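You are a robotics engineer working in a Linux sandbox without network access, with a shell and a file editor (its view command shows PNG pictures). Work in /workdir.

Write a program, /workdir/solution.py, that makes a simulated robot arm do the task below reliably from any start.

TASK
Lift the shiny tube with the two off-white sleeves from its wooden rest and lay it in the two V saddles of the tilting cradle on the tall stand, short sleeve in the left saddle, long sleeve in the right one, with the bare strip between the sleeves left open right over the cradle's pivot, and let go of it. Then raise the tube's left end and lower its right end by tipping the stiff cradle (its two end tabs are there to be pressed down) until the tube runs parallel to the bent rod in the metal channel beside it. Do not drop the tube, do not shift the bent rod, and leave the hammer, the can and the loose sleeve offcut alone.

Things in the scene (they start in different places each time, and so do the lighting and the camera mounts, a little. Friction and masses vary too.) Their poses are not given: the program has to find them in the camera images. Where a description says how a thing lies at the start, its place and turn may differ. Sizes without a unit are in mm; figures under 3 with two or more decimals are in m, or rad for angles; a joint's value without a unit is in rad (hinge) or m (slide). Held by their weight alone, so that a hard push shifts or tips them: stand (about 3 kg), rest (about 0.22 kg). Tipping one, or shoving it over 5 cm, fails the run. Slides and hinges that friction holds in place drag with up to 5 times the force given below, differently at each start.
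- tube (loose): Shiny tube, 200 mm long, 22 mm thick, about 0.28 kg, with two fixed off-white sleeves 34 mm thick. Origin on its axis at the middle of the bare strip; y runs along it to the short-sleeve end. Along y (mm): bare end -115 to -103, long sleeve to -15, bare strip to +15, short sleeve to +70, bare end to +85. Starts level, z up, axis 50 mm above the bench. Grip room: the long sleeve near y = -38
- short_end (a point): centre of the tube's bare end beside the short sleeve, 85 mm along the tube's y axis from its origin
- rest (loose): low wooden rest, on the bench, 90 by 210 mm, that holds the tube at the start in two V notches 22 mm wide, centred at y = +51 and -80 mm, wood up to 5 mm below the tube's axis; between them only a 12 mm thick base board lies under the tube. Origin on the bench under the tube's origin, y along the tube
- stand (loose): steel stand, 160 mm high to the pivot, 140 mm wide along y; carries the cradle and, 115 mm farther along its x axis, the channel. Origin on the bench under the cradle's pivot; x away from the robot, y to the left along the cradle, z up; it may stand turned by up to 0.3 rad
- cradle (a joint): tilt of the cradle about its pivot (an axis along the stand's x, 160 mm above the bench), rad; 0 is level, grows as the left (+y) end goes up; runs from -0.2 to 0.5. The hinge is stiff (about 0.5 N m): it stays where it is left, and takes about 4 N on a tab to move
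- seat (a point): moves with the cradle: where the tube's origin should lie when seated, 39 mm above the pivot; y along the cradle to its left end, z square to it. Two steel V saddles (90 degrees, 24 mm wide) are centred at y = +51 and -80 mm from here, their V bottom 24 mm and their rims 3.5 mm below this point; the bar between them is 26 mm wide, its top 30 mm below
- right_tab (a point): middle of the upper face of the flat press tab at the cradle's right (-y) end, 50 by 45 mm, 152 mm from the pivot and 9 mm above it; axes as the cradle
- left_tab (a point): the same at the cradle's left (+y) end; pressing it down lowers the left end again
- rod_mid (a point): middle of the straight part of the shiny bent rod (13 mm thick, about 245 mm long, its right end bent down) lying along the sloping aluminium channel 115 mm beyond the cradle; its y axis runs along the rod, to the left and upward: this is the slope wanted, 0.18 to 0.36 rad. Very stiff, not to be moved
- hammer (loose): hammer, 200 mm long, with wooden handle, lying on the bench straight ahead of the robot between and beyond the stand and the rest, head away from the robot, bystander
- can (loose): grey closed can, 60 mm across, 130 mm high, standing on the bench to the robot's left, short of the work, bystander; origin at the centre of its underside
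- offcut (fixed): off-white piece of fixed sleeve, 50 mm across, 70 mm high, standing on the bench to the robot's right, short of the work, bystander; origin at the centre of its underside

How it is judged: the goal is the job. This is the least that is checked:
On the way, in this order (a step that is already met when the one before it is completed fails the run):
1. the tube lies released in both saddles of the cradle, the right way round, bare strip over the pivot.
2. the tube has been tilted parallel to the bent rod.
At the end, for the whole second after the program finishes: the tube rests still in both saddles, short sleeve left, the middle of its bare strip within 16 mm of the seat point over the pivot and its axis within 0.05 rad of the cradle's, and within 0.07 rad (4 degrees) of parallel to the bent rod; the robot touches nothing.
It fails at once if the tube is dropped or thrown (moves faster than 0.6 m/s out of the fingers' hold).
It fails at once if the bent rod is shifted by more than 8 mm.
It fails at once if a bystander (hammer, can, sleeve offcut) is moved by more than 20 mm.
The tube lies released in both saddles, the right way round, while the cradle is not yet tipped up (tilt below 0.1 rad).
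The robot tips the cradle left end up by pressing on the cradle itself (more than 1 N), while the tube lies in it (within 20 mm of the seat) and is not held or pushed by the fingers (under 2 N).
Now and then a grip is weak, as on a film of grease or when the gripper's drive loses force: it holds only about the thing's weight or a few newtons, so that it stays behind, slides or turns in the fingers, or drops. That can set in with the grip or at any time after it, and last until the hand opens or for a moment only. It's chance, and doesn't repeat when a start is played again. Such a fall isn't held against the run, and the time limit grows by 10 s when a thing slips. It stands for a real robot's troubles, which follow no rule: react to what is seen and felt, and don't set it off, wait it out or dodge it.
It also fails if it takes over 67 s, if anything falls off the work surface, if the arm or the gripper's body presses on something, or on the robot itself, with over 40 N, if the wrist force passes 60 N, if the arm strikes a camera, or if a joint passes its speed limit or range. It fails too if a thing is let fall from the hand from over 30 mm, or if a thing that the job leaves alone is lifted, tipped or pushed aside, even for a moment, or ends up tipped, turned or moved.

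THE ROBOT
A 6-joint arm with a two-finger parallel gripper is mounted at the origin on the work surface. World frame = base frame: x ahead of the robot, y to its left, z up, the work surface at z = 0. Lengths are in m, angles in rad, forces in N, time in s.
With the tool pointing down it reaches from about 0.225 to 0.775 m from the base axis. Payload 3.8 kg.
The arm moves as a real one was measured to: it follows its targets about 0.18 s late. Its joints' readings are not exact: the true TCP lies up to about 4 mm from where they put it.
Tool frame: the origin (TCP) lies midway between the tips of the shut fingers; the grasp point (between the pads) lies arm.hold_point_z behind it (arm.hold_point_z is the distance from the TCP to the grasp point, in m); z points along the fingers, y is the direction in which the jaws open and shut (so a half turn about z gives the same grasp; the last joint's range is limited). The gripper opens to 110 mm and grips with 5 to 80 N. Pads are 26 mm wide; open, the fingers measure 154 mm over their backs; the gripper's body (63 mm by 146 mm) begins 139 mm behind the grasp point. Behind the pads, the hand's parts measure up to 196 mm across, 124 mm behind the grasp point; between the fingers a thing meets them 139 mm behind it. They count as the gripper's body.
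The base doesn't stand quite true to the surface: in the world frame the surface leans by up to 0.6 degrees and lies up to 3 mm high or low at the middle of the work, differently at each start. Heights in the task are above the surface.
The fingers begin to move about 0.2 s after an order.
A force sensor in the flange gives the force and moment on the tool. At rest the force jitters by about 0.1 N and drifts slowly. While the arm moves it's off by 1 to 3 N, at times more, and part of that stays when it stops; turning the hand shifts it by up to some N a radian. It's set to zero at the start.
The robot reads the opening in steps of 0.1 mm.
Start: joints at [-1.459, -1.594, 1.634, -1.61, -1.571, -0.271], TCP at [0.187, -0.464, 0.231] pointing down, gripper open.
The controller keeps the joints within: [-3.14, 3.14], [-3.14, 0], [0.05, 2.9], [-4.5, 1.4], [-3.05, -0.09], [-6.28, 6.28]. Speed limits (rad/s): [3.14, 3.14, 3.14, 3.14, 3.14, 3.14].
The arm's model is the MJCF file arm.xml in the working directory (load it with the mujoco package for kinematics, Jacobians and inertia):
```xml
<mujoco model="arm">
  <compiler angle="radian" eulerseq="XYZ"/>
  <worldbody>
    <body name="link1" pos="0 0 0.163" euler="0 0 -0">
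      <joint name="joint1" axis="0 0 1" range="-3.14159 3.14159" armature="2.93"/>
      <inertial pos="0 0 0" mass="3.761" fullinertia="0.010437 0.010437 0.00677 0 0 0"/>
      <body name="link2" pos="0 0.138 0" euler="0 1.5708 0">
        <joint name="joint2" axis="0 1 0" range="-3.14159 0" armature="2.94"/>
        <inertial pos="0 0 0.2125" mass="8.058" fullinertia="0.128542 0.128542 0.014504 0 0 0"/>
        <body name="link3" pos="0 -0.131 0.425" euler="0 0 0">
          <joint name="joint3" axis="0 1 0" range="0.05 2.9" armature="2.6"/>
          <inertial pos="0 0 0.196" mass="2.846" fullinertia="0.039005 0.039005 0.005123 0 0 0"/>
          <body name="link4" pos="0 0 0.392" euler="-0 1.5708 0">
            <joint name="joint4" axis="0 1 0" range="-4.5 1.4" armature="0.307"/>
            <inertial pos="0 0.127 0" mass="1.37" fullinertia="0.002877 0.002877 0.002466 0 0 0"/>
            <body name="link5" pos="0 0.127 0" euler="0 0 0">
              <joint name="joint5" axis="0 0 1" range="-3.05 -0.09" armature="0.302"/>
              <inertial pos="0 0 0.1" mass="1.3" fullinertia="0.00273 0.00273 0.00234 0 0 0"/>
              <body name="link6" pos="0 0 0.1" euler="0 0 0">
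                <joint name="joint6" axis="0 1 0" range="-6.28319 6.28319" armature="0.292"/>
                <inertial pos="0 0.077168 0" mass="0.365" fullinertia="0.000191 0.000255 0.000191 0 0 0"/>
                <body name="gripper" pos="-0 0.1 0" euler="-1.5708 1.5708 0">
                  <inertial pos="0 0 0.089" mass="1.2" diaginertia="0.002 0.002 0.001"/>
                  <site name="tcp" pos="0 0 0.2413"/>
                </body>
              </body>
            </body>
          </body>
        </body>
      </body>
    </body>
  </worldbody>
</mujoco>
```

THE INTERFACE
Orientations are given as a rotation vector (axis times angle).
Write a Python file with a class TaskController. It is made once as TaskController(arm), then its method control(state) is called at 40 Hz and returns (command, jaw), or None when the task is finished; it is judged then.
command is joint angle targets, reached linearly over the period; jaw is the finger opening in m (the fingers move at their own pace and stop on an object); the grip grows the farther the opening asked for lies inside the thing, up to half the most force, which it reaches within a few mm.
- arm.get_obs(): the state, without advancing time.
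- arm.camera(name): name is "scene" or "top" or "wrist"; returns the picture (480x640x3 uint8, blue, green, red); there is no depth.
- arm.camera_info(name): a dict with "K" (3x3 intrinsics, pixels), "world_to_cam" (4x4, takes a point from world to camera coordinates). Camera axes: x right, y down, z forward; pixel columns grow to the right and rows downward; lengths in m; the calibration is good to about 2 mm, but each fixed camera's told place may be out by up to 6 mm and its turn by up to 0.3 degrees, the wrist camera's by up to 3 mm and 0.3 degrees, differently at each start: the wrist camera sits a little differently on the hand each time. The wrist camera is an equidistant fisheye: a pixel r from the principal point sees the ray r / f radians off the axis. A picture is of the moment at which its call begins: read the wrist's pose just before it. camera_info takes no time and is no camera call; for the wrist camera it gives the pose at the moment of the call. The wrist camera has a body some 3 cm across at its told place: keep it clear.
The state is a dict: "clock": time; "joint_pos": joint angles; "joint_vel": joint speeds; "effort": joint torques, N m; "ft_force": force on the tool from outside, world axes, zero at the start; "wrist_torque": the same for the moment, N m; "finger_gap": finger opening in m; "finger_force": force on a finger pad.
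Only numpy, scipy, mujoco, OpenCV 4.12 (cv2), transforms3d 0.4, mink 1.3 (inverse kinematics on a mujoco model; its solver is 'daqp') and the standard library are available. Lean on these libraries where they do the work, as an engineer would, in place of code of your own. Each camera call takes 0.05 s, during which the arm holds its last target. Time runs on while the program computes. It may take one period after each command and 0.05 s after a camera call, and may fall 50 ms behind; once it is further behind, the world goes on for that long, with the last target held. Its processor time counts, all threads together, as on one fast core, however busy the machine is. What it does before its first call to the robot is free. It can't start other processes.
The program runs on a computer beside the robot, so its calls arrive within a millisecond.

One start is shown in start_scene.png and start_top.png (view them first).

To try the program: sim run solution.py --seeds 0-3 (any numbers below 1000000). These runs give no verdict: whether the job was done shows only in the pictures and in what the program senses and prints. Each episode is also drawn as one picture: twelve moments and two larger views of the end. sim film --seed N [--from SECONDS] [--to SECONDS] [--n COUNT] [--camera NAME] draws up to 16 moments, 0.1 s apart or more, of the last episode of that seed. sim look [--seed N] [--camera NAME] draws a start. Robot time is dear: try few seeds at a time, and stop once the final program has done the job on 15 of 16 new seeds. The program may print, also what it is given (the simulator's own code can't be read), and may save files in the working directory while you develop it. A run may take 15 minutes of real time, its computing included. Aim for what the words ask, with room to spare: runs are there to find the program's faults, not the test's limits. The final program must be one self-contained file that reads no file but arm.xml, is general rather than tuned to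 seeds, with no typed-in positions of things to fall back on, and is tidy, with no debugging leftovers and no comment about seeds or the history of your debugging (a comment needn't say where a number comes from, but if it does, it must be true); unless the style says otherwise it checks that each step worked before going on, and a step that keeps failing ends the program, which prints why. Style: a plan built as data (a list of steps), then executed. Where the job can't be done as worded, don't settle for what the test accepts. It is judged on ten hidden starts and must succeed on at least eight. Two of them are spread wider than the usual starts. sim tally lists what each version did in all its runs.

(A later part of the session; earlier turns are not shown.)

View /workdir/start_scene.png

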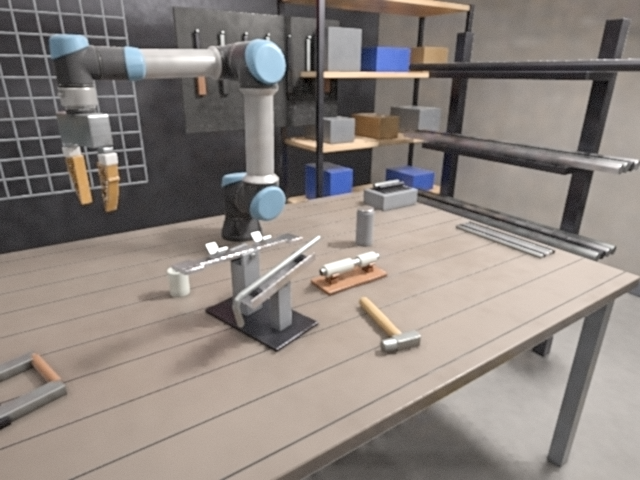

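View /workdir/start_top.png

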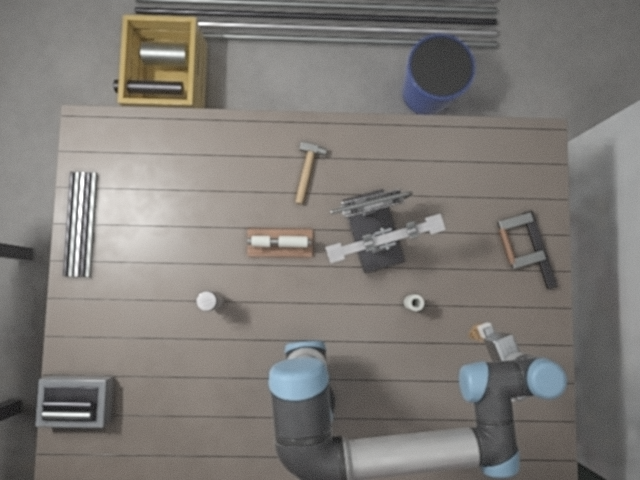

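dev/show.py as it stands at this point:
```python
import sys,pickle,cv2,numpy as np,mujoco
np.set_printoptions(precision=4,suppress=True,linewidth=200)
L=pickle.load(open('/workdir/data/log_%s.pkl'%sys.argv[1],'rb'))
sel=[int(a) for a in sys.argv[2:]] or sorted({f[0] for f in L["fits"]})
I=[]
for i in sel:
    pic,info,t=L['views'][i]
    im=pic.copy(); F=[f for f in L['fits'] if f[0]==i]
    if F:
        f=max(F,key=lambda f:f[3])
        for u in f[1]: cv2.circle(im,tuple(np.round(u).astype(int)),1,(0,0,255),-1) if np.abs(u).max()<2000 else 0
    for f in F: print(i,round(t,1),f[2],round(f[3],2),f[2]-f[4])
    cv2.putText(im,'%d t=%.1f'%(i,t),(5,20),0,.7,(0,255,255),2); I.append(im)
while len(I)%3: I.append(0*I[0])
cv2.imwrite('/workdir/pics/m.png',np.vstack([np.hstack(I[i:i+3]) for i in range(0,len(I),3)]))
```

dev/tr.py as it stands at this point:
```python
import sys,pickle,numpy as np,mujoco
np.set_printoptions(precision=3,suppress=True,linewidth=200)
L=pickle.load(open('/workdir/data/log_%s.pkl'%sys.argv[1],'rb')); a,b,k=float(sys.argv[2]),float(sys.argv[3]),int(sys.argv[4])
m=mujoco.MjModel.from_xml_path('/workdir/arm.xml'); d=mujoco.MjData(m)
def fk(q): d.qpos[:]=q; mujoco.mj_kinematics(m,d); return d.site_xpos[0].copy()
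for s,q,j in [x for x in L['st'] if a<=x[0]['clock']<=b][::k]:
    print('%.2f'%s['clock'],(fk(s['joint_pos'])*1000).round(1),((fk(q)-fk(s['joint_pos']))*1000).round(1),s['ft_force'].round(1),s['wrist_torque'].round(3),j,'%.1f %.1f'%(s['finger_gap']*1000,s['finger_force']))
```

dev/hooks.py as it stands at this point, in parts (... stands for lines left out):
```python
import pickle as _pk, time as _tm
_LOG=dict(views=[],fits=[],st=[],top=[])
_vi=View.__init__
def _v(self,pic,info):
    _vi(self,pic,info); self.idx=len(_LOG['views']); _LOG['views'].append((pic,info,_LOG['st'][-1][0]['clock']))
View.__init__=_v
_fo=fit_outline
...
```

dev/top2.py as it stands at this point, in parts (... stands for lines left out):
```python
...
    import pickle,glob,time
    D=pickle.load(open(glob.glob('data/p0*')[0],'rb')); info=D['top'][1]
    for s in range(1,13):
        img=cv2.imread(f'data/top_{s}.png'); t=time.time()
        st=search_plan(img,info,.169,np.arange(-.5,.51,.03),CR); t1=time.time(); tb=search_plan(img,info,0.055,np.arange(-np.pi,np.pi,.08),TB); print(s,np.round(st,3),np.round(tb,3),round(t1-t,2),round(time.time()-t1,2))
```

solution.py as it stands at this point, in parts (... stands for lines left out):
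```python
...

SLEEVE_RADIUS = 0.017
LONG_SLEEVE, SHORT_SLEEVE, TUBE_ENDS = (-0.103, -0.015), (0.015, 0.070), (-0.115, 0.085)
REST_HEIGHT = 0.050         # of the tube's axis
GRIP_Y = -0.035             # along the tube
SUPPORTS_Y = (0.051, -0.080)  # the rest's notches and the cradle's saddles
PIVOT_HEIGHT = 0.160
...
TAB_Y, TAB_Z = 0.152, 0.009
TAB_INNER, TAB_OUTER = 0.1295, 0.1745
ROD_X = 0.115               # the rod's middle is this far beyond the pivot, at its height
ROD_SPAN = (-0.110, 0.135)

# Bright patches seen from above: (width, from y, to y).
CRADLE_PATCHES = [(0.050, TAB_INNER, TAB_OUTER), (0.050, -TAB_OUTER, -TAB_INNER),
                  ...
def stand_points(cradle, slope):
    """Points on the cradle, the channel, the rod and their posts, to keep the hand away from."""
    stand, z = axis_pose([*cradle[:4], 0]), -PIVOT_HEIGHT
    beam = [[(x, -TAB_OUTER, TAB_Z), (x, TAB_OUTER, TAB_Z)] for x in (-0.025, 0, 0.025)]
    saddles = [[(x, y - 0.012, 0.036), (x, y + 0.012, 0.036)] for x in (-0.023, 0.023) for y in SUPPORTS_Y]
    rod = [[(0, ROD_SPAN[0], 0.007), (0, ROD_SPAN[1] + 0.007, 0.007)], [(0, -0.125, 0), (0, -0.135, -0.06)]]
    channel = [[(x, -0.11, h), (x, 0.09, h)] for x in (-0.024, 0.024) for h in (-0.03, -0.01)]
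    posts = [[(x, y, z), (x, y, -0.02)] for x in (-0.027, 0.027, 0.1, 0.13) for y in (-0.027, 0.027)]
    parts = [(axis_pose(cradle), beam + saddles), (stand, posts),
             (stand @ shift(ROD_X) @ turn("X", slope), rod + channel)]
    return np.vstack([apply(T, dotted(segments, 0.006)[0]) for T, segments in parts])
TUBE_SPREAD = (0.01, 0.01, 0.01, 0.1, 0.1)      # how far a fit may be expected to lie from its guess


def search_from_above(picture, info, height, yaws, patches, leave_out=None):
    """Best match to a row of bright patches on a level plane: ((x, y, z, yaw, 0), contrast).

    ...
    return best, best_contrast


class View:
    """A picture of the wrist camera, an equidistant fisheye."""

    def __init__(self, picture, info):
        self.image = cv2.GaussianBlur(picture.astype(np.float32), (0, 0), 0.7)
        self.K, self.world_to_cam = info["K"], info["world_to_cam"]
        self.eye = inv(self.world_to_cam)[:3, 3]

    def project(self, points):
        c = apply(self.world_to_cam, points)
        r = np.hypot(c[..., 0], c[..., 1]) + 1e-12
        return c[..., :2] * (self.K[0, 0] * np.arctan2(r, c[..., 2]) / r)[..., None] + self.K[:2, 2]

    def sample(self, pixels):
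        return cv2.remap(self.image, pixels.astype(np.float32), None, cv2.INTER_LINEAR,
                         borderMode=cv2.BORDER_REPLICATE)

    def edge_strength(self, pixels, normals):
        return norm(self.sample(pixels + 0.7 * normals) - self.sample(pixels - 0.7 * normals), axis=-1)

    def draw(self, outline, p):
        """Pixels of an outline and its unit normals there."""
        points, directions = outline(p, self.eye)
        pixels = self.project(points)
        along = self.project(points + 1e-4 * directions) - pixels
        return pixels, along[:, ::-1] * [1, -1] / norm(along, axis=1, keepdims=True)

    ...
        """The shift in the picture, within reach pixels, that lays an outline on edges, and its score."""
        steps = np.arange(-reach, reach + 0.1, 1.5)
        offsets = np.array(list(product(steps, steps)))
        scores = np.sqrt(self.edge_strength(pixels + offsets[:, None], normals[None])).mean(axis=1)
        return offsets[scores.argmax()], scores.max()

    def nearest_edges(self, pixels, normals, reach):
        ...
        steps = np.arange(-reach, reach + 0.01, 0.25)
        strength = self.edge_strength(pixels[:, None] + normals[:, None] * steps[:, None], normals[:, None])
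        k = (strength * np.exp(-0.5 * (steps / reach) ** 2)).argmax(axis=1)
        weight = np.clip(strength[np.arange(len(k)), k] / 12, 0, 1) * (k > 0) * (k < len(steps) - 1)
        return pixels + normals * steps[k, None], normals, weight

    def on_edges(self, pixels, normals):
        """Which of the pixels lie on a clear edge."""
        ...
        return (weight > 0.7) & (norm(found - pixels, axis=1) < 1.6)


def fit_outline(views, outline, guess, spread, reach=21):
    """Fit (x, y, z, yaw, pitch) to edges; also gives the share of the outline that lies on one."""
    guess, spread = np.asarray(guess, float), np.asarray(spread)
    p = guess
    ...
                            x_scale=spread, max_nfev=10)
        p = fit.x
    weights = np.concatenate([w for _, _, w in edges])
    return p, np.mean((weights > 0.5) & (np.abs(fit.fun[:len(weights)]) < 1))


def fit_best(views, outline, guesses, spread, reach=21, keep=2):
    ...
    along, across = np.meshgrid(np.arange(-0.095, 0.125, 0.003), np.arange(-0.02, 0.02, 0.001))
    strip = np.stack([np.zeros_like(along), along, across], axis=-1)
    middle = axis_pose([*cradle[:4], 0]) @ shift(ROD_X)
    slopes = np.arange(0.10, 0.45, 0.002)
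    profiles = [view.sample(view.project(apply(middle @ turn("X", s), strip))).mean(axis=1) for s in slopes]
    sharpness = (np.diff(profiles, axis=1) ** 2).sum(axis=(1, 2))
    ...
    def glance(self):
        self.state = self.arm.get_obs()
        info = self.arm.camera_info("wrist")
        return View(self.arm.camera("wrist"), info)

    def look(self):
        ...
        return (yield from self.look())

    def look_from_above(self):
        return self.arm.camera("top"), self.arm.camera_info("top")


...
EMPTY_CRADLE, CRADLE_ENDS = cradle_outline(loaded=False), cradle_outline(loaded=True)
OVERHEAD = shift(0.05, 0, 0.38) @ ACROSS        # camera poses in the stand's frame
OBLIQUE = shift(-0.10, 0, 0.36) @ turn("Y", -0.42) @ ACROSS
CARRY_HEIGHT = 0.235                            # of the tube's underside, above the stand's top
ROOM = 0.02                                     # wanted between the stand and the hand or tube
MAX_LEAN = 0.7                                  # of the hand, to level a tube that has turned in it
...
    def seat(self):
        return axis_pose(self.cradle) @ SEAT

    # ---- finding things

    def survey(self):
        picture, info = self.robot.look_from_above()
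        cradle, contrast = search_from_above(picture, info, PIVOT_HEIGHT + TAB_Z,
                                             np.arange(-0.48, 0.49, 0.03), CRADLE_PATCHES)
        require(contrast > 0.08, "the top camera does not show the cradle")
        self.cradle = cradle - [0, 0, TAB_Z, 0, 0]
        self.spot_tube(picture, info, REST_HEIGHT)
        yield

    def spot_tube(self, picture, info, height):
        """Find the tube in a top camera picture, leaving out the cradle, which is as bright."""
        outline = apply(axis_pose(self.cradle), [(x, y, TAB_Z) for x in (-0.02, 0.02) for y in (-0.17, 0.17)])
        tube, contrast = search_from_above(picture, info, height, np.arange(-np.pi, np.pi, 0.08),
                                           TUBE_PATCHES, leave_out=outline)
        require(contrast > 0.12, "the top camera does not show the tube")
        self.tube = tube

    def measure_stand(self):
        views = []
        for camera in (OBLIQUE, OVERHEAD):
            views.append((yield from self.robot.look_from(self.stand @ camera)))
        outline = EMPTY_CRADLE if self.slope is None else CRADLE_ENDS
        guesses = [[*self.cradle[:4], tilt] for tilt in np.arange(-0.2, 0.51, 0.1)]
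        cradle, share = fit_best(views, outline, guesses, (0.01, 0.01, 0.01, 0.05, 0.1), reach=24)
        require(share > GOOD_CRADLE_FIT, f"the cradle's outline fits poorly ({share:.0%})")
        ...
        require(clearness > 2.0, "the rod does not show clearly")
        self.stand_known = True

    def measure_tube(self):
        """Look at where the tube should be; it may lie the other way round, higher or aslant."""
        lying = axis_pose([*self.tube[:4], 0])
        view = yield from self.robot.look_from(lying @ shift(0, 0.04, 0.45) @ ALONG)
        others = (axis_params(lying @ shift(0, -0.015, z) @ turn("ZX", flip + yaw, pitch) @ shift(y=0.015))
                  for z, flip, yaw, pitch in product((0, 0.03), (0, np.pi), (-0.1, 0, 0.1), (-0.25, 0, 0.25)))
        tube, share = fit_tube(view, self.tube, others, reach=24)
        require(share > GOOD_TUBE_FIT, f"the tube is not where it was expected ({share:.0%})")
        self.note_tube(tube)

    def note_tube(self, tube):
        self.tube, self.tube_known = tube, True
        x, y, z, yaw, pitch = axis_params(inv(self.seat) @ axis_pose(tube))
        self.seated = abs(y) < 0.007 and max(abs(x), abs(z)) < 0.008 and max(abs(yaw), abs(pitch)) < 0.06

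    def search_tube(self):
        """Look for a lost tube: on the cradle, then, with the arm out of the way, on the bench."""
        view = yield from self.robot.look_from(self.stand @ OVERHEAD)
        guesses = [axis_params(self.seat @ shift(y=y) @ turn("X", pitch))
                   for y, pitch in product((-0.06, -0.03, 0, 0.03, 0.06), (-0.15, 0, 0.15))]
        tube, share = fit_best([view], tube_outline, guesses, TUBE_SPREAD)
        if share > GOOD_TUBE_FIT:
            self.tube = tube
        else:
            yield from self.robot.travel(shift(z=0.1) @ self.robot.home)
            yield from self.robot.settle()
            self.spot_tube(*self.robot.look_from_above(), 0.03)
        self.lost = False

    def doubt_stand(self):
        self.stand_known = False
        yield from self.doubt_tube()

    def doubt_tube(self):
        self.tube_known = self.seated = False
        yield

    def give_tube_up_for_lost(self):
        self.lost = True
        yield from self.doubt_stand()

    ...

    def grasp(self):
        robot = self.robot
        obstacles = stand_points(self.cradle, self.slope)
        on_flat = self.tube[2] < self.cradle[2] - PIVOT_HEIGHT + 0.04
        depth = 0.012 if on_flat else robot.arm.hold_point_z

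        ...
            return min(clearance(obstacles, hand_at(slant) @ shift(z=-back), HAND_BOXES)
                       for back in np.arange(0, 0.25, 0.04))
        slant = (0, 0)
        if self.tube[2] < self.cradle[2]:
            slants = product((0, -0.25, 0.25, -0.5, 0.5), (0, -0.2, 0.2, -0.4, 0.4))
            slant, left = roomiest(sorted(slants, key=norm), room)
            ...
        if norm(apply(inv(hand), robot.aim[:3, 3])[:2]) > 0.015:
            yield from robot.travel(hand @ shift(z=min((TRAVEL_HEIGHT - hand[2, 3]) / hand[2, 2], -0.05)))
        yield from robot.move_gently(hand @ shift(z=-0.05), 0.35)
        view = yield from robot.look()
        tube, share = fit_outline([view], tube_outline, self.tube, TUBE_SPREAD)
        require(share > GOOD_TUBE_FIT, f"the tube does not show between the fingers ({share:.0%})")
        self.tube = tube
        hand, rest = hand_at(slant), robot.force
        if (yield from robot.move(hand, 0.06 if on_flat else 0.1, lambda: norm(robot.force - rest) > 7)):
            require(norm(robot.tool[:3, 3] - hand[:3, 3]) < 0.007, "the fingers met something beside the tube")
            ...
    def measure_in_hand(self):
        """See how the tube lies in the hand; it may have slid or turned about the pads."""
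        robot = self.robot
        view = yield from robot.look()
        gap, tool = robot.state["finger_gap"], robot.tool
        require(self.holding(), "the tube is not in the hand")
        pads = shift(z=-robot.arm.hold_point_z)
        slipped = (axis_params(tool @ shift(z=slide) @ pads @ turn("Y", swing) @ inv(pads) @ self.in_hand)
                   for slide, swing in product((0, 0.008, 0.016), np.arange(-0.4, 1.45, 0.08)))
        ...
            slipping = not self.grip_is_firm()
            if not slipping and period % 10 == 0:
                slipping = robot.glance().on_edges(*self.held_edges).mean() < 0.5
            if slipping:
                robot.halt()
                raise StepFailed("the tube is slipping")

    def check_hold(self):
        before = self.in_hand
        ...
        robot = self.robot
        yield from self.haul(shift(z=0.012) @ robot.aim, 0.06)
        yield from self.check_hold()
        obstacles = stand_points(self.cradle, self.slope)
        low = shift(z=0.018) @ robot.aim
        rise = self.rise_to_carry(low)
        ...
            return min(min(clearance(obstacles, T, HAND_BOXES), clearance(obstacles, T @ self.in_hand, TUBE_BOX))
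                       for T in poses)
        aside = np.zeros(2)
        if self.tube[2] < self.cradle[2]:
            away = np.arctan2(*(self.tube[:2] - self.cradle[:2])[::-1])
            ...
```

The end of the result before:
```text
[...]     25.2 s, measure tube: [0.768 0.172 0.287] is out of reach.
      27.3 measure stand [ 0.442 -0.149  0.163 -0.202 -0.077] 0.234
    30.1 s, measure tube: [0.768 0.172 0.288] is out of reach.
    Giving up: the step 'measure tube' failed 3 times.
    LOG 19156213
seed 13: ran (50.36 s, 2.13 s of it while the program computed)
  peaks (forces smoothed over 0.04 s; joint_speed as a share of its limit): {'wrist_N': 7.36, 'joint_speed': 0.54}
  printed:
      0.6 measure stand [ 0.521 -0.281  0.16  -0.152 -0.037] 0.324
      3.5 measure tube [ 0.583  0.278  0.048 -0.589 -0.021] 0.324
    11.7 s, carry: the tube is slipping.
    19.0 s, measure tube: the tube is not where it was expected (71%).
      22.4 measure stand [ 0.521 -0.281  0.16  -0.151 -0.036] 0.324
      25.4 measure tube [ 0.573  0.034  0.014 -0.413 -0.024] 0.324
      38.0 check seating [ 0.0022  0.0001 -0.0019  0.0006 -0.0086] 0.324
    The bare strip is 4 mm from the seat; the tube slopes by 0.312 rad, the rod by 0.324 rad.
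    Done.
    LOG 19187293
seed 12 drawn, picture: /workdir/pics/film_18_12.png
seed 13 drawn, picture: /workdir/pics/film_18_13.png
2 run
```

```bash
cd /workdir; python dev/show.py 19156213 13 14 15 16 17 18 19 20 21 | cut -c1-130 | awk '!a[$1]++ || 1' | head -60; python dev/tr.py 19156213 10.8 17 6; sim film --seed 12 --from 10.8 --to 17 --n 16 --camera top
```

View /workdir/pics/m.png

View /workdir/pics/film_18_12.png

```text
16 12.2 [ 0.51    0.1085  0.2577 -0.4903 -0.0206] 0.42 [-0.0013 -0.0023  0.0026  0.0066  0.0142]
16 12.2 [ 0.5055  0.0978  0.2289 -0.512  -0.9381] 0.59 [ 0.0004 -0.0011  0.0002 -0.0105 -0.0233]
16 12.2 [ 0.5054  0.0976  0.2187 -0.5179 -1.0787] 0.56 [ 0.0026  0.003   0.001  -0.0143 -0.0039]
16 12.2 [ 0.5058  0.0985  0.2289 -0.5137 -0.9984] 0.54 [ 0.0019  0.0016  0.0018 -0.0114 -0.0036]
16 12.2 [ 0.5046  0.0962  0.2268 -0.5157 -1.0737] 0.54 [ 0.0018  0.0014  0.0011 -0.0121  0.0011]
17 14.2 [ 0.5614  0.2983  0.2544 -0.7108  0.0174] 0.49 [ 0.0019  0.0021 -0.0005  0.0023  0.0522]
17 14.2 [ 0.5594  0.2957  0.2351 -0.7128 -0.3913] 0.5 [ 0.0014  0.0014 -0.0009  0.0015 -0.0365]
17 14.2 [ 0.5585  0.2955  0.2497 -0.7039  0.3748] 0.5 [ 0.0007  0.0014 -0.0028  0.0079  0.0097]
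17 14.2 [ 0.559   0.2956  0.23   -0.7091 -0.3383] 0.36 [0.0011 0.0014 0.0019 0.0052 0.0166]
17 14.2 [ 0.5565  0.2936  0.2413 -0.7009 -0.0853] 0.5 [-0.0026 -0.002   0.0051  0.0125  0.0295]
18 19.1 [ 0.5517  0.3258  0.0499 -0.7164  0.0828] 0.59 [-0.0079  0.0294 -0.0006 -0.0037  0.0877]
18 19.1 [ 0.5511  0.3221  0.0853 -0.6882 -0.3173] 0.63 [-0.0081  0.0261  0.0086  0.0245 -0.0673]
18 19.1 [ 0.5518  0.3258  0.0509 -0.7166  0.0921] 0.59 [-0.0078  0.0295  0.0004 -0.0039  0.0921]
18 19.1 [ 0.5509  0.3236  0.0671 -0.7284  0.3075] 0.59 [-0.0083  0.0276  0.0129 -0.0157  0.0575]
18 19.1 [ 0.551   0.3233  0.0689 -0.7281  0.3018] 0.54 [-0.0082  0.0273 -0.0153 -0.0154  0.0518]
19 20.9 [ 0.4303 -0.199   0.2027 -0.2074 -0.0435] 0.64 [-0.      0.0067 -0.0019 -0.0059  0.0211]
19 20.9 [ 0.4593 -0.1112  0.1958 -0.2024 -0.0547] 0.58 [ 0.011   0.0065 -0.003  -0.0009  0.01  ]
20 24.2 [ 0.4418 -0.1493  0.1626 -0.2015 -0.0778] 0.97 [ 0.      0.0002  0.0008 -0.      0.0222]
20 24.2 [ 0.4418 -0.1493  0.1627 -0.2015 -0.0775] 0.97 [ 0.      0.0002  0.0008  0.     -0.0775]
21 25.2 [ 0.4418 -0.1493  0.1626 -0.2015 -0.0778] 0.97 [ 0.      0.0002  0.0008 -0.      0.0222]
21 25.2 [ 0.4418 -0.1493  0.1627 -0.2015 -0.0775] 0.97 [ 0.      0.0002  0.0008  0.     -0.0775]
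10.82 [527.3 226.2 234.9] [ -6.  -26.7   0.7] [ 4.  -0.3 -3.2] [0.226 0.097 0.081] 0.015 31.0 40.0
11.02 [519.8 191.5 235.4] [ -6.1 -26.5   0.6] [ 3.9 -2.4 -3.1] [-0.345  0.211  0.102] 0.015 31.0 40.0
11.17 [513.9 165.2 235.8] [ -9.  -39.3   0.8] [ 3.8 -0.  -4.4] [0.25  0.09  0.091] 0.015 31.0 40.0
11.37 [503.9 119.8 236.5] [ -8.5 -36.1   0.7] [ 2.5  0.6 -3.2] [0.113 0.106 0.076] 0.015 31.0 40.0
11.52 [496.6  86.2 237.2] [-11.  -46.2   0.5] [ 3.9 -0.3  1.1] [0.167 0.093 0.073] 0.015 31.0 40.0
11.72 [490.6  57.6 237.7] [ 4.6 22.1 -0.4] [ 2.9 -1.1  0.9] [-0.018  0.13   0.055] 0.015 31.0 40.0
11.87 [494.1  74.3 237.5] [ 1.   5.3 -0.2] [ 3.6 -0.  -0.7] [0.281 0.063 0.047] 0.015 31.0 40.0
12.02 [494.9  78.7 237.3] [0.2 1.  0. ] [ 3.8 -1.2  0.1] [0.162 0.106 0.062] 0.015 31.0 40.0
12.17 [495.1  79.5 237.3] [0.  0.2 0. ] [ 3.5 -0.9  0.4] [0.144 0.106 0.057] 0.015 31.0 40.0
12.53 [495.2  79.6 237.3] [ 0.  0. -0.] [ 3.3 -1.2 -0.1] [0.137 0.106 0.056] 0.015 31.0 40.0
12.68 [495.2  79.7 237.3] [0.4 1.7 0. ] [ 3.1 -1.1 -0.4] [0.127 0.113 0.069] 0.015 31.0 40.0
12.82 [495.8  82.5 237.4] [ 2.8 12.5 -0. ] [ 2.6 -1.6  0.5] [0.009 0.122 0.051] 0.015 31.0 40.0
12.97 [498.6  94.9 237.4] [ 5.5 25.3 -0. ] [ 3.3 -2.  -0.1] [-0.005  0.122  0.062] 0.015 31.0 40.0
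13.12 [504.  118.2 237.4] [ 7.4 35.2 -0.1] [ 2.4 -1.1 -0.5] [0.034 0.125 0.063] 0.015 31.0 40.0
13.28 [511.1 149.5 237.5] [ 8.3 40.1 -0.2] [ 3.4 -2.1 -0.5] [0.094 0.109 0.062] 0.015 31.0 40.0
13.43 [518.9 184.4 237.5] [ 8.  39.2 -0.3] [ 2.8 -1.3 -0.4] [0.152 0.073 0.048] 0.015 31.0 40.0
13.57 [526.2 218.  237.5] [ 6.6 32.5 -0.2] [ 4.1 -1.5  0.1] [0.218 0.076 0.059] 0.015 31.0 40.0
13.72 [532.  245.2 237.3] [ 4.3 21.  -0.1] [ 2.4 -1.6  0.9] [0.264 0.046 0.048] 0.015 31.0 40.0
13.88 [535.5 262.  237.2] [1.5 7.2 0. ] [ 3.3 -0.6  1.1] [0.272 0.037 0.063] 0.015 31.0 40.0
14.03 [536.6 267.8 237.2] [0.3 1.5 0.1] [ 3.2 -1.3  0.3] [0.185 0.052 0.05 ] 0.015 31.0 40.0
14.18 [536.9 269.  237.2] [0.1 0.3 0. ] [ 2.3 -1.8  0.3] [0.135 0.056 0.046] 0.015 31.0 40.0
14.53 [537.  269.2 237.2] [-0.  0. -0.] [ 2.3 -1.1  0.2] [0.124 0.077 0.06 ] 0.015 31.0 40.0
14.68 [537.  269.3 237. ] [ 0.   0.  -2.3] [ 3.  -1.4  0.3] [0.131 0.078 0.069] 0.015 31.0 40.0
14.82 [537.  269.3 234.5] [-0.1 -0.  -7. ] [ 3.2 -1.1  1.1] [0.099 0.069 0.08 ] 0.015 31.0 40.0
14.97 [537.1 269.3 227.8] [ -0.1  -0.  -12. ] [ 2.6 -1.6  0.3] [0.115 0.084 0.073] 0.015 31.0 40.0
15.12 [537.1 269.3 216.7] [ -0.1  -0.  -16.6] [ 2.4 -0.5  0.8] [0.105 0.077 0.072] 0.015 31.0 40.0
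15.28 [537.2 269.3 201.7] [ -0.2  -0.  -20.3] [ 2.9 -0.8  0.9] [0.108 0.059 0.064] 0.015 31.0 40.0
15.43 [537.2 269.3 183.5] [ -0.2  -0.1 -23. ] [ 3.3 -0.5 -0.2] [0.108 0.072 0.071] 0.015 31.0 40.0
15.57 [537.2 269.3 163. ] [ -0.2  -0.1 -24.6] [ 3.1 -0.6 -0.2] [0.112 0.075 0.066] 0.015 31.0 40.0
15.72 [537.2 269.3 141.2] [ -0.3  -0.1 -25. ] [ 2.9 -1.5  0.6] [0.126 0.067 0.087] 0.015 31.0 40.0
15.88 [537.2 269.3 119.2] [ -0.3  -0.1 -24.2] [ 2.4 -1.7 -0.2] [0.111 0.067 0.064] 0.015 31.0 40.0
16.02 [537.2 269.3  98. ] [ -0.2  -0.1 -22.2] [ 3.6 -1.3  0.4] [0.131 0.063 0.072] 0.015 31.0 40.0
16.18 [537.1 269.3  78.7] [ -0.2  -0.  -19.1] [ 2.6 -1.4  0.6] [0.108 0.082 0.073] 0.015 31.0 40.0
16.32 [537.1 269.3  62.3] [ -0.1  -0.  -15. ] [ 3.6 -1.2  1.3] [0.087 0.064 0.071] 0.015 31.0 40.0
16.48 [537.  269.3  49.5] [  0.   -0.  -10.3] [ 3.1 -0.8 -0.3] [0.11  0.08  0.088] 0.015 31.0 40.0
16.62 [537.  269.3  41. ] [-0.  -0.  -5.1] [ 3.  -0.3  0.5] [0.101 0.043 0.064] 0.015 31.0 40.0
16.77 [536.9 269.2  36.8] [ 0.  -0.  -3.2] [ 2.7 -1.1  1. ] [0.082 0.069 0.086] 0.015 31.0 40.0
16.93 [536.9 269.2  34.2] [-0.   0.  -1.5] [ 3.  -1.3  1. ] [0.107 0.072 0.073] 0.06 33.8 0.0
picture: /workdir/pics/part_0_12.png
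```

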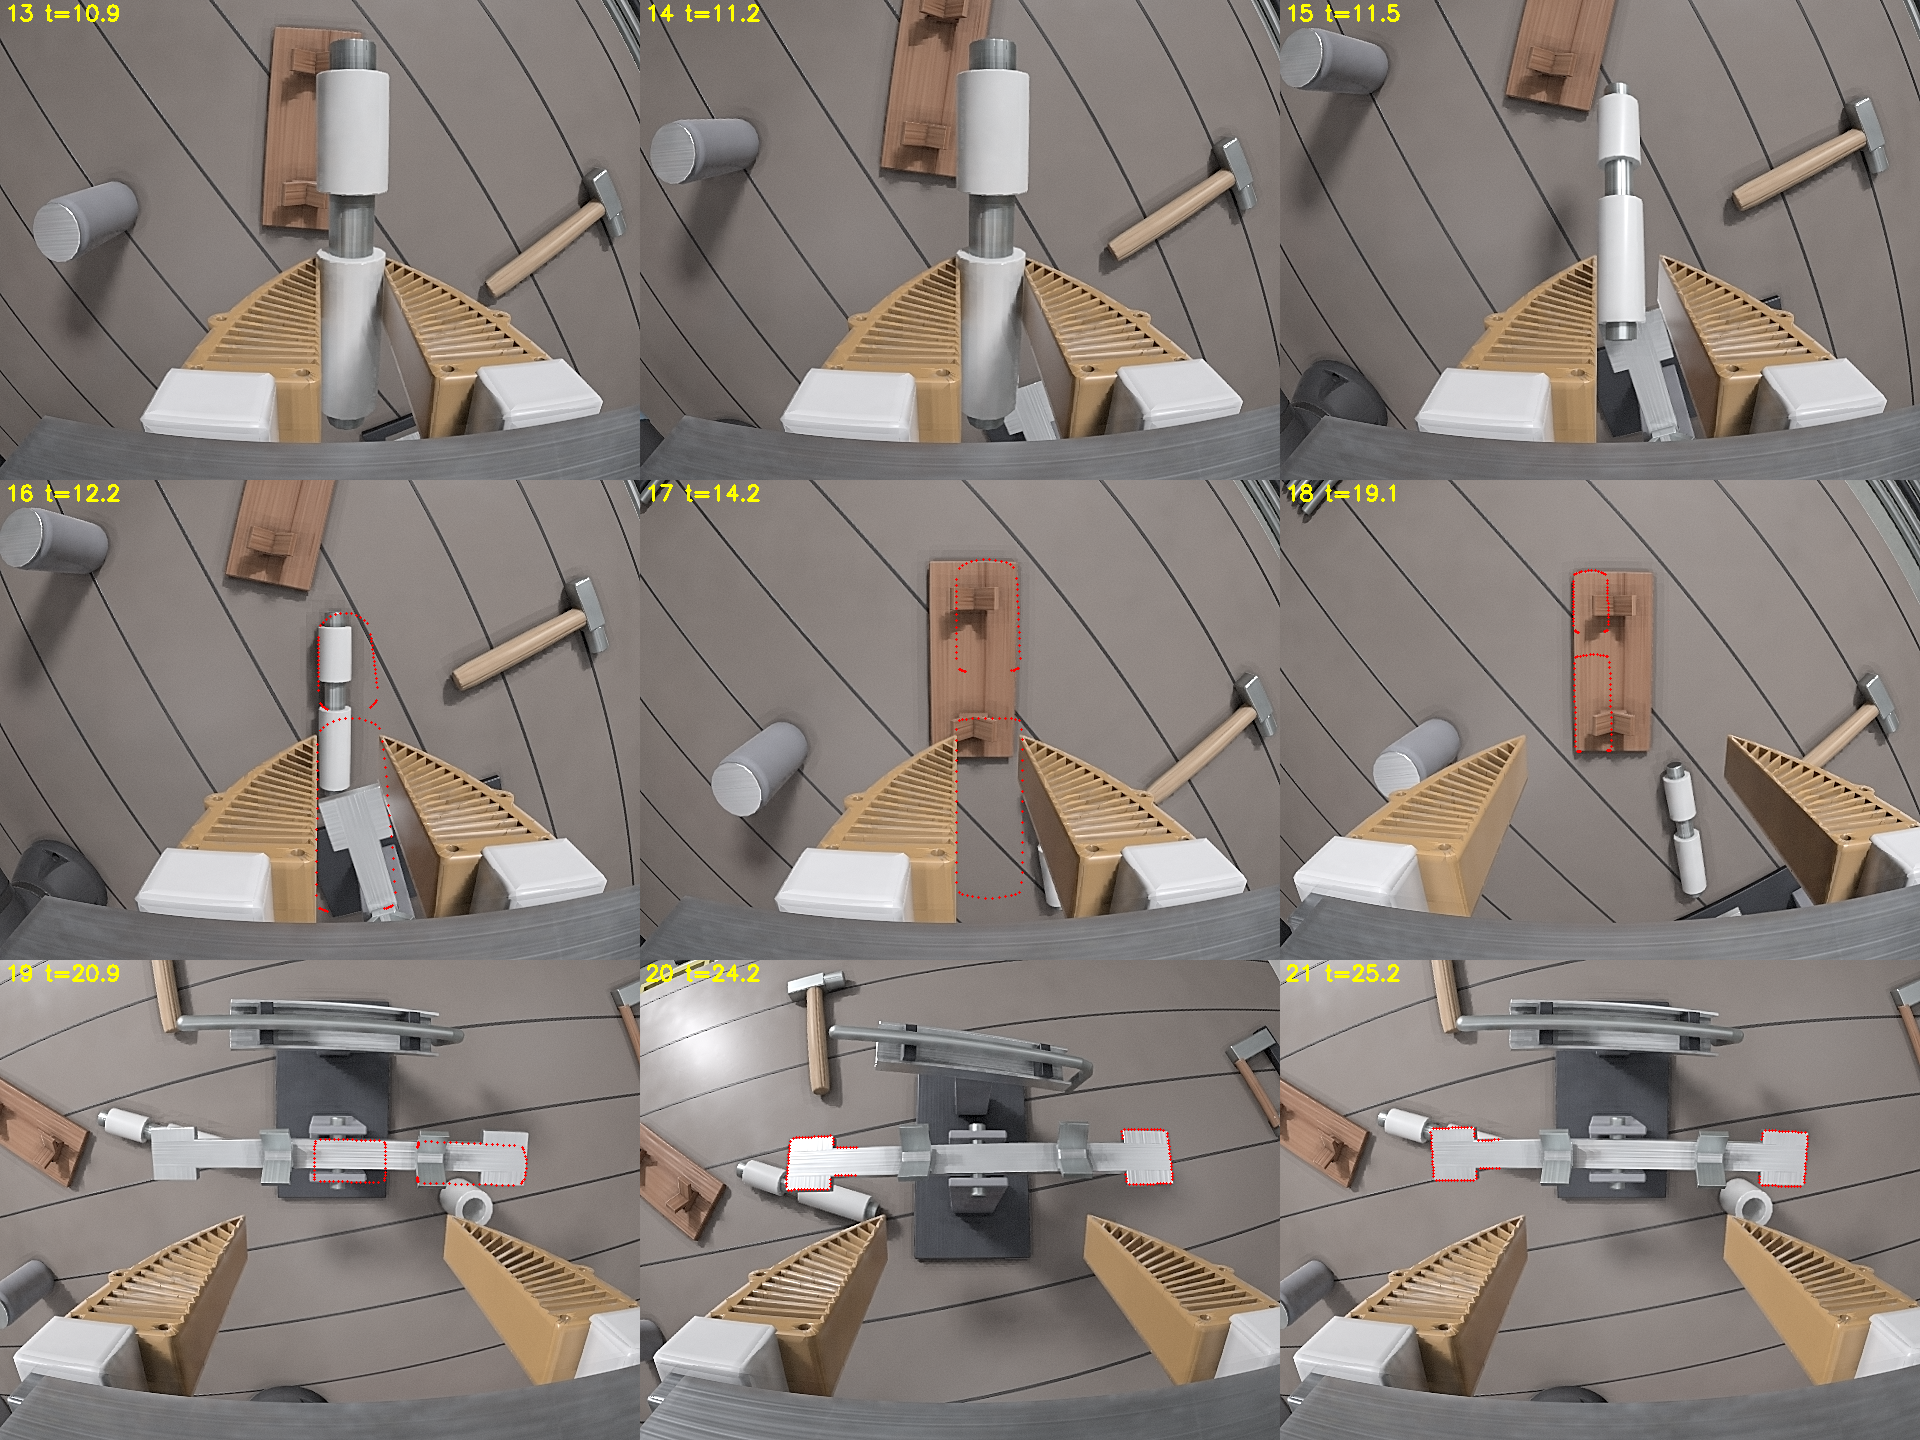

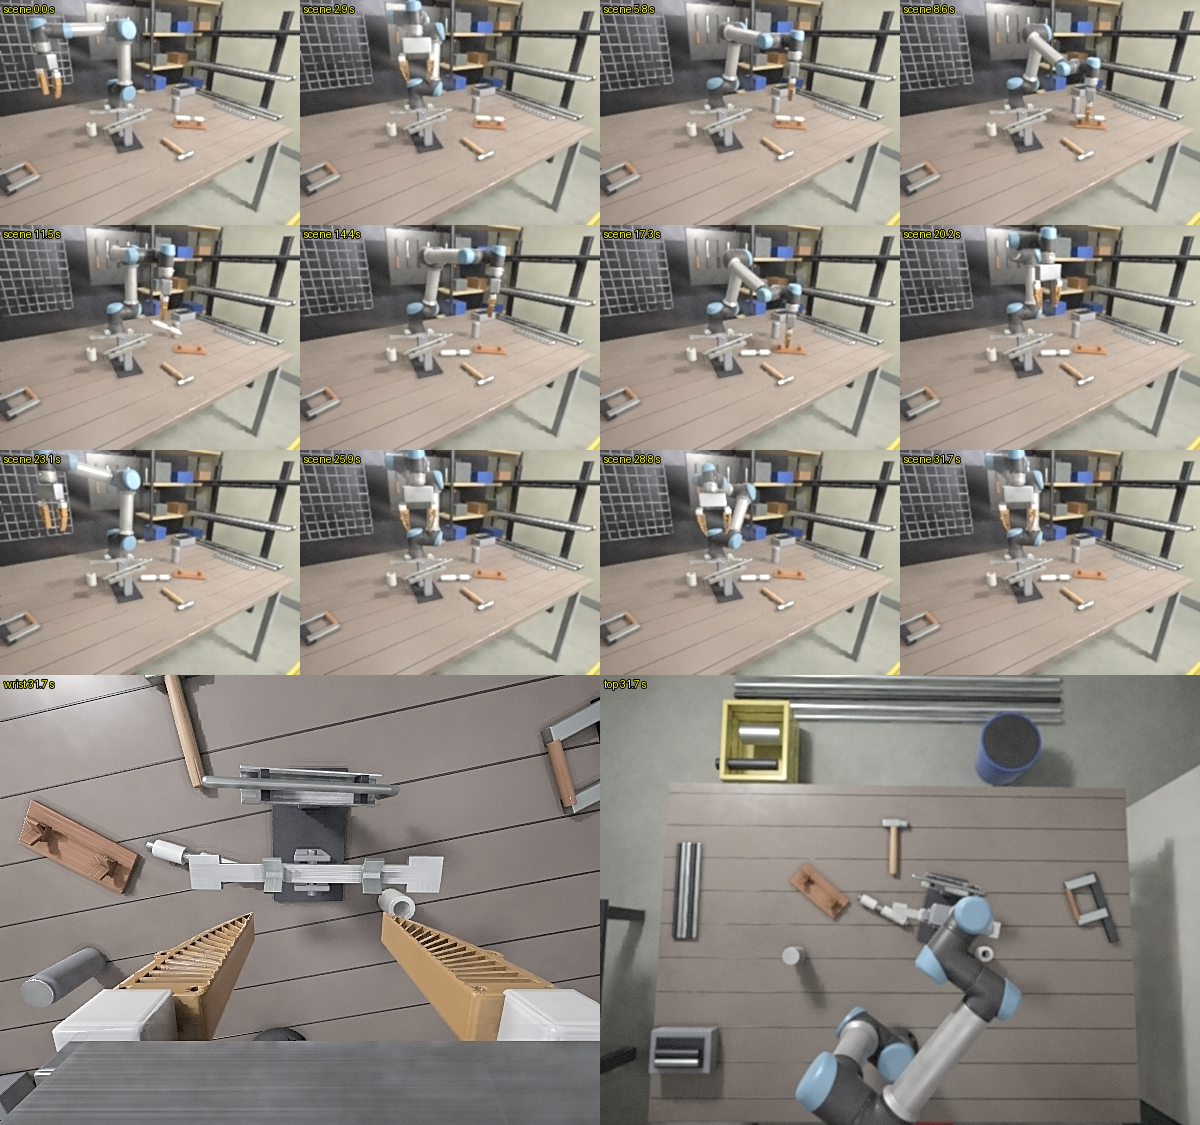

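```bash
cd /workdir; python - <<'E'
s=open('solution.py').read()
def rep(a,b):
    global s
    assert s.count(a)==1,(s.count(a),a)
    s=s.replace(a,b)
def cut(a,b,new):
    global s
    i=s.index(a); j=s.index(b,i); s=s[:i]+new+s[j:]
cut("def search_from_above(","    def sample(self",'''class View:
    """A camera's picture, and which parts of it can show what is looked for."""

    def __init__(self, picture, info, fisheye):
        self.image = cv2.GaussianBlur(picture.astype(np.float32), (0, 0), 0.7)
        self.K, self.world_to_cam, self.fisheye = info["K"], info["world_to_cam"], fisheye
        self.eye = inv(self.world_to_cam)[:3, 3]
        self.unhidden = np.ones(picture.shape[:2], np.uint8)

    def project(self, points):
        c = apply(self.world_to_cam, points)
        r = np.hypot(c[..., 0], c[..., 1]) + 1e-12
        scale = np.arctan2(r, c[..., 2]) / r if self.fisheye else 1 / c[..., 2]
        return c[..., :2] * (self.K[0, 0] * scale)[..., None] + self.K[:2, 2]

    def hide(self, points):
        """Disregard the parts of the picture around these points."""
        for pixel, distance in zip(self.project(points), norm(points - self.eye, axis=1)):
            cv2.circle(self.unhidden, np.round(pixel).astype(int), int(0.009 * self.K[0, 0] / distance), 0, -1)

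    def shows(self, pixels):
        flat = pixels.reshape(len(pixels), -1, 2).astype(np.float32)
        return cv2.remap(self.unhidden, flat, None, cv2.INTER_NEAREST).reshape(pixels.shape[:-1])

''')
rep('''        weight = np.clip(strength[np.arange(len(k)), k] / 12, 0, 1) * (k > 0) * (k < len(steps) - 1)
''','''        weight = np.clip(strength[np.arange(len(k)), k] / 12, 0, 1)
        weight *= (k > 0) * (k < len(steps) - 1) * self.shows(pixels)
''')
rep('''        scores = np.sqrt(self.edge_strength(pixels + offsets[:, None], normals[None])).mean(axis=1)
''','''        moved = pixels + offsets[:, None]
        scores = (np.sqrt(self.edge_strength(moved, normals[None])) * self.shows(moved)).mean(axis=1)
''')
rep('''    return p, np.mean((weights > 0.5) & (np.abs(fit.fun[:len(weights)]) < 1))
''','''    in_sight = sum(int(view.shows(at).sum()) for view, (at, _, _) in zip(views, edges))
    found = np.sum((weights > 0.5) & (np.abs(fit.fun[:len(weights)]) < 1))
    return p, found / max(in_sight, 0.7 * len(weights))
''')
rep("also gives the share of the outline that lies on one","also gives the share of the outline in sight that lies on one")
rep('''def fit_outline(''','''def search_plane(view, middle, reach, yaws, patches):
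    """Best match to a row of white patches on a level plane: ((x, y, z, yaw, 0), contrast)."""
    cell, hidden_contrast = 0.003, 0.08
    half = int(reach / cell)
    steps = np.arange(-half, half + 1) * cell
    pixels = view.project(middle + np.stack(np.meshgrid(steps, steps, 0.0), axis=-1)[:, :, 0])
    colour = view.sample(pixels)
    whiteness = np.log(np.maximum(1.5 * colour.min(axis=2) - 0.5 * colour.max(axis=2), 0) + 20)
    layers = np.dstack([whiteness, view.shows(pixels).astype(np.float32)])
    best, best_contrast = None, 0.0
    for yaw in yaws:
        spin = cv2.getRotationMatrix2D((half, half), np.degrees(yaw), 1)
        plan, shown = cv2.split(cv2.warpAffine(layers, spin, whiteness.shape))
        score = np.ones_like(plan)
        for width, y0, y1 in patches:
            columns, rows = int(width / cell) | 1, int((y1 - y0) / cell) | 1
            beside, gap = cv2.blur(plan, (3, rows)), columns // 2 + 3
            beside = np.maximum(np.roll(beside, gap, 1), np.roll(beside, -gap, 1))
            contrast = np.maximum(cv2.blur(plan, (columns, rows)) - beside, 0)
            contrast[cv2.blur(shown, (columns, rows)) < 0.7] = hidden_contrast
            score *= np.roll(contrast, -round((y0 + y1) / 2 / cell), 0)
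        _, peak, _, at = cv2.minMaxLoc(score)
        if peak ** (1 / len(patches)) > best_contrast:
            place = middle + apply(turn("Z", yaw), (*steps[list(at)], 0))
            best, best_contrast = np.array([*place, yaw, 0]), peak ** (1 / len(patches))
    return best, best_contrast


def fit_outline(''')
rep('View(self.arm.camera("wrist"), info)','View(self.arm.camera("wrist"), info, fisheye=True)')
rep('return self.arm.camera("top"), self.arm.camera_info("top")','return View(self.arm.camera("top"), self.arm.camera_info("top"), fisheye=False)')
cut("    def survey(self):","    def measure_stand",'''    def survey(self):
        view = self.robot.look_from_above()
        cradle, contrast = search_plane(view, (*WORK_MIDDLE, PIVOT_HEIGHT + TAB_Z), WORK_RADIUS,
                                        np.arange(-0.48, 0.49, 0.03), CRADLE_PATCHES)
        require(contrast > 0.1, "the top camera does not show the cradle")
        self.cradle = cradle - [0, 0, TAB_Z, 0, 0]
        self.tube = self.spot_tube(view, (*WORK_MIDDLE, REST_HEIGHT), WORK_RADIUS)
        yield

    def spot_tube(self, view, middle, reach):
        view.hide(self.obstacles)
        tube, contrast = search_plane(view, middle, reach, np.arange(-np.pi, np.pi, 0.08), TUBE_PATCHES)
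        require(contrast > 0.15, "no tube is to be seen")
        return tube

    def fit_spotted_tube(self, view, spotted):
        """Fit a tube seen roughly from above; it may lie the other way round, higher or aslant."""
        middle = axis_pose([*spotted[:4], 0]) @ shift(y=TUBE_MIDDLE)
        others = (axis_params(middle @ shift(z=z) @ turn("ZX", flip + yaw, pitch) @ shift(y=-TUBE_MIDDLE))
                  for z, flip, yaw, pitch in product((0, 0.03), (0, np.pi), (-0.1, 0, 0.1), (-0.25, 0, 0.25)))
        return fit_tube(view, spotted, others, reach=24)

''')
cut("    def measure_tube(self):","    def note_tube",'''    def measure_tube(self):
        view = yield from self.robot.look_from(axis_pose([*self.tube[:4], 0]) @ shift(0, 0.04, 0.45) @ ALONG)
        if self.tube_is_low():
            view.hide(self.obstacles)
        tube, share = self.fit_spotted_tube(view, self.tube)
        require(share > GOOD_TUBE_FIT, f"the tube is not where it was expected ({share:.0%})")
        self.note_tube(tube)

''')
cut("    def search_tube(self):","    def doubt_stand",'''    def search_tube(self):
        """Find a lost tube: below the hand, on the cradle, around the stand, or anywhere on the bench."""
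        robot = self.robot
        below = shift(*robot.aim[:2, 3]) @ turn("Z", hand_yaw(robot.aim))
        for camera, on_cradle in ((below @ shift(0, 0.075, 0.52) @ ALONG, False),
                                  (self.stand @ OVERHEAD, True), (self.stand @ OBLIQUE, False)):
            with suppress(StepFailed):
                view = yield from robot.look_from(camera)
                if on_cradle:
                    guesses = [axis_params(self.stand @ turn("X", tilt) @ SEAT @ shift(y=y)) for y, tilt in
                               product((-0.06, -0.03, 0, 0.03, 0.06), (-0.2, 0, 0.2, 0.4))]
                    tube, share = fit_best([view], tube_outline, guesses, TUBE_SPREAD)
                else:
                    spotted = self.spot_tube(view, (*below[:2, 3], FALLEN_HEIGHT), 0.3)
                    tube, share = self.fit_spotted_tube(view, spotted)
                if share > 0.8:
                    break
        else:
            yield from robot.travel(raised(robot.home))
            yield from robot.settle()
            tube = self.spot_tube(robot.look_from_above(), (*WORK_MIDDLE, FALLEN_HEIGHT), WORK_RADIUS)
        self.tube, self.lost = tube, False

''')
rep('''    # ---- finding things
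''','''    @property
    def obstacles(self):
        return stand_points(self.cradle, self.slope or np.mean(ROD_SLOPES))

    def tube_is_low(self):
        return self.tube[2] < self.cradle[2]

    # ---- finding things
''')
s=s.replace("stand_points(self.cradle, self.slope)\n","self.obstacles\n").replace("        if self.tube[2] < self.cradle[2]:","        if self.tube_is_low():")
rep('''        view = yield from robot.look()
        tube, share = fit_outline([view], tube_outline, self.tube, TUBE_SPREAD)
        require(share > GOOD_TUBE_FIT, f"the tube does not show between''','''        view = yield from robot.look()
        if self.tube_is_low():
            view.hide(obstacles)
        tube, share = fit_outline([view], tube_outline, self.tube, TUBE_SPREAD)
        require(share > GOOD_TUBE_FIT, f"the tube does not show between''')
rep("ROD_SPAN = (-0.110, 0.135)\n","ROD_SPAN, ROD_SLOPES = (-0.110, 0.135), (0.18, 0.36)\n")
rep("np.arange(0.10, 0.45, 0.002)","np.arange(ROD_SLOPES[0] - 0.08, ROD_SLOPES[1] + 0.08, 0.002)")
rep("REST_HEIGHT = 0.050         # of the tube's axis\n","TUBE_MIDDLE = np.mean(TUBE_ENDS)\nREST_HEIGHT, FALLEN_HEIGHT = 0.050, 0.025    # of the tube's axis\n")
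rep("CARRY_HEIGHT = 0.235","WORK_MIDDLE, WORK_RADIUS = (0.5, 0.0), 0.55     # the part of the bench that is searched\nCARRY_HEIGHT = 0.235")
rep('''            if slipping:
                robot.halt()
                raise StepFailed("the tube is slipping")
''','''            require(not slipping, "the tube is slipping")
''')
rep("for x in (-0.025, 0, 0.025)]\n","for x in (-0.008, 0.008)]\n    tabs = [[(x, side * TAB_INNER, TAB_Z), (x, side * TAB_OUTER, TAB_Z)]\n            for x in (-0.025, -0.015, 0.015, 0.025) for side in (-1, 1)]\n")
rep("beam + saddles","beam + tabs + saddles")
rep("for x in (-0.024, 0.024) for h in","for x in (-0.024, -0.01, 0.01, 0.024) for h in")
open('solution.py','w').write(s)

h=open('dev/hooks.py').read()
h=h.replace("def _v(self,pic,info):\n    _vi(self,pic,info);","def _v(self,pic,info,fisheye):\n    _vi(self,pic,info,fisheye);")
i=h.index("_sa=");j=h.index("_TC=")
open('dev/hooks.py','w').write(h[:i]+h[j:])
E
cat > dev/off3.py <<'E'
import sys,pickle,glob,time; sys.path.insert(0,'/workdir')
from solution import *
np.set_printoptions(precision=3,suppress=True,linewidth=200)
class R:
    def look_from_above(s): return View(s.pic,s.info,False)
r=R()
T=[(cv2.imread(f'data/top_{s}.png'),pickle.load(open(glob.glob('data/p0*')[0],'rb'))['top'][1],None) for s in range(1,13)]
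for f in sorted(glob.glob('data/log*'))[1:]:
    L=pickle.load(open(f,'rb')); T.append((*L['top'][0][:2],(L['top'][0][2][0],L['top'][1][2][0])))
import solution
sp=solution.search_plane; C=[]
def w(*a):
    o=sp(*a); C.append(round(o[1],2)); return o
solution.search_plane=w
for r.pic,r.info,old in T:
    j=Job(r); t=time.time(); C.clear(); list(j.survey()); print(j.cradle,j.tube,C,round(time.time()-t,2),'' if old is None else (j.cradle-old[0],j.tube-old[1]))
L=pickle.load(open('data/log_19156213.pkl','rb')); j.cradle=np.array([0.4418,-0.1493,0.1626,-0.2015,-0.0778]); j.slope=.234
for i in (15,16,18,19,20):
    v=View(*L['views'][i][:2],True); t=time.time()
    try: sp_=j.spot_tube(v,(.495,.08,.025),.3); print(i,sp_,C[-1],j.fit_spotted_tube(v,sp_),time.time()-t)
    except StepFailed as e: print(i,e)
print(j.spot_tube(View(*L['top'][2][:2],False),(.5,0,.025),.55),C[-1])
E
python dev/off3.py
```

```text
[ 0.443 -0.151  0.16  -0.21   0.   ] [ 0.572  0.292  0.05  -0.742  0.   ] [0.45, 0.71] 1.0 
[ 0.554 -0.106  0.16   0.27   0.   ] [0.445 0.249 0.05  0.218 0.   ] [0.26, 0.68] 1.0 
[ 0.564  0.163  0.16  -0.27   0.   ] [ 0.633 -0.141  0.05  -0.262  0.   ] [0.37, 0.8] 0.96 
[ 0.47  -0.217  0.16   0.03   0.   ] [ 0.578  0.103  0.05  -0.342  0.   ] [0.39, 0.71] 0.96 
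[ 0.522  0.28   0.16  -0.27   0.   ] [ 0.997  0.446  0.05  -3.062  0.   ] [0.4, 0.72] 0.99 
[ 0.446 -0.247  0.16  -0.12   0.   ] [ 0.455  0.216  0.05  -0.582  0.   ] [0.39, 0.69] 0.96 
[ 0.53   0.199  0.16  -0.09   0.   ] [ 0.522 -0.211  0.05  -0.022  0.   ] [0.35, 0.73] 1.04 
[ 0.423 -0.189  0.16  -0.21   0.   ] [ 0.502  0.081  0.05  -0.022  0.   ] [0.43, 0.65] 0.97 
[0.505 0.225 0.16  0.15  0.   ] [ 0.485 -0.239  0.05  -0.662  0.   ] [0.45, 0.79] 0.98 
[ 0.49  -0.279  0.16   0.18   0.   ] [0.592 0.175 0.05  0.778 0.   ] [0.41, 0.57] 0.99 
[ 0.544  0.153  0.16  -0.24   0.   ] [ 0.502 -0.127  0.05   0.618  0.   ] [0.31, 0.68] 1.01 
[ 0.494  0.092  0.16  -0.27   0.   ] [ 0.457 -0.293  0.05  -0.422  0.   ] [0.38, 0.73] 0.95 
[ 0.548 -0.096  0.16   0.27   0.   ] [0.441 0.267 0.05  0.218 0.   ] [0.26, 0.68] 0.95 (array([ 0.   ,  0.   , -0.009,  0.   ,  0.   ]), array([0., 0., 0., 0., 0.]))
[ 0.562  0.167  0.16  -0.24   0.   ] [ 0.642 -0.141  0.05  -0.262  0.   ] [0.36, 0.81] 0.95 (array([ 0.   , -0.   , -0.009,  0.   ,  0.   ]), array([ 0., -0.,  0.,  0.,  0.]))
[ 0.455 -0.195  0.16   0.06   0.   ] [ 0.551  0.132  0.05  -0.262  0.   ] [0.4, 0.69] 0.96 (array([ 0.   , -0.   , -0.009,  0.   ,  0.   ]), array([ 0., -0.,  0.,  0.,  0.]))
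[ 0.53   0.202  0.16  -0.09   0.   ] [ 0.531 -0.214  0.05  -0.022  0.   ] [0.34, 0.71] 0.99 (array([ 0.   ,  0.   , -0.009,  0.   ,  0.   ]), array([ 0.004,  0.001,  0.   , -0.08 ,  0.   ]))
[ 0.52   0.309  0.16  -0.27   0.   ] [ 0.577 -0.096  0.05  -0.182  0.   ] [0.43, 0.66] 1.0 (array([ 0.   ,  0.   , -0.009,  0.   ,  0.   ]), array([ 0., -0.,  0.,  0.,  0.]))
[ 0.432 -0.248  0.16  -0.15   0.   ] [ 0.448  0.221  0.05  -0.582  0.   ] [0.42, 0.68] 1.0 (array([ 0.   ,  0.   , -0.009,  0.   ,  0.   ]), array([0.002, 0.003, 0.   , 0.   , 0.   ]))
[ 0.426 -0.17   0.16  -0.18   0.   ] [0.497 0.108 0.05  0.058 0.   ] [0.44, 0.64] 1.02 (array([ 0.   ,  0.   , -0.009,  0.   ,  0.   ]), array([0., 0., 0., 0., 0.]))
[0.494 0.218 0.16  0.18  0.   ] [ 0.485 -0.258  0.05  -0.662  0.   ] [0.45, 0.71] 1.02 (array([ 0.   ,  0.   , -0.009,  0.   ,  0.   ]), array([ 0.001, -0.004,  0.   ,  0.   ,  0.   ]))
[ 0.518  0.156  0.16  -0.21   0.   ] [ 0.48  -0.13   0.05   0.698  0.   ] [0.31, 0.7] 1.0 (array([ 0.   , -0.   , -0.009,  0.   ,  0.   ]), array([-0., -0.,  0.,  0.,  0.]))
[ 0.485  0.116  0.16  -0.27   0.   ] [ 0.449 -0.276  0.05  -0.422  0.   ] [0.39, 0.71] 0.99 (array([ 0.   , -0.   , -0.009,  0.   ,  0.   ]), array([ 0., -0.,  0.,  0.,  0.]))
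[ 0.44  -0.148  0.16  -0.18   0.   ] [ 0.563  0.296  0.05  -0.742  0.   ] [0.44, 0.7] 0.97 (array([ 0.   ,  0.   , -0.009,  0.   ,  0.   ]), array([-0.002, -0.002,  0.   ,  0.   ,  0.   ]))
[ 0.528 -0.277  0.16  -0.15   0.   ] [ 0.593  0.283  0.05  -0.582  0.   ] [0.42, 0.61] 0.98 (array([ 0.   ,  0.   , -0.009,  0.   ,  0.   ]), array([-0.,  0.,  0.,  0.,  0.]))
15 [0.507 0.084 0.025 2.698 0.   ] 0.39 (array([0.514, 0.094, 0.033, 2.702, 0.026]), np.float64(0.6296296296296297)) 0.88735032081604
16 [ 0.492  0.068  0.025 -0.502  0.   ] 0.47 (array([ 0.491,  0.069,  0.017, -0.492, -0.015]), np.float64(0.897196261682243)) 0.25334811210632324
18 [ 0.489  0.069  0.025 -0.502  0.   ] 0.44 (array([ 0.487,  0.067,  0.01 , -0.492, -0.022]), np.float64(1.0)) 0.24313020706176758
19 [ 0.24   0.301  0.025 -0.182  0.   ] 0.67 (array([ 0.265,  0.263,  0.015, -0.217,  0.017]), np.float64(0.6481481481481481)) 0.8739829063415527
20 [0.205 0.054 0.025 2.938 0.   ] 0.27 (array([ 0.198,  0.093, -0.039, -0.179, -0.107]), np.float64(0.6296296296296297)) 0.8719489574432373
[ 0.974  0.468  0.025 -3.142  0.   ] 0.48
```

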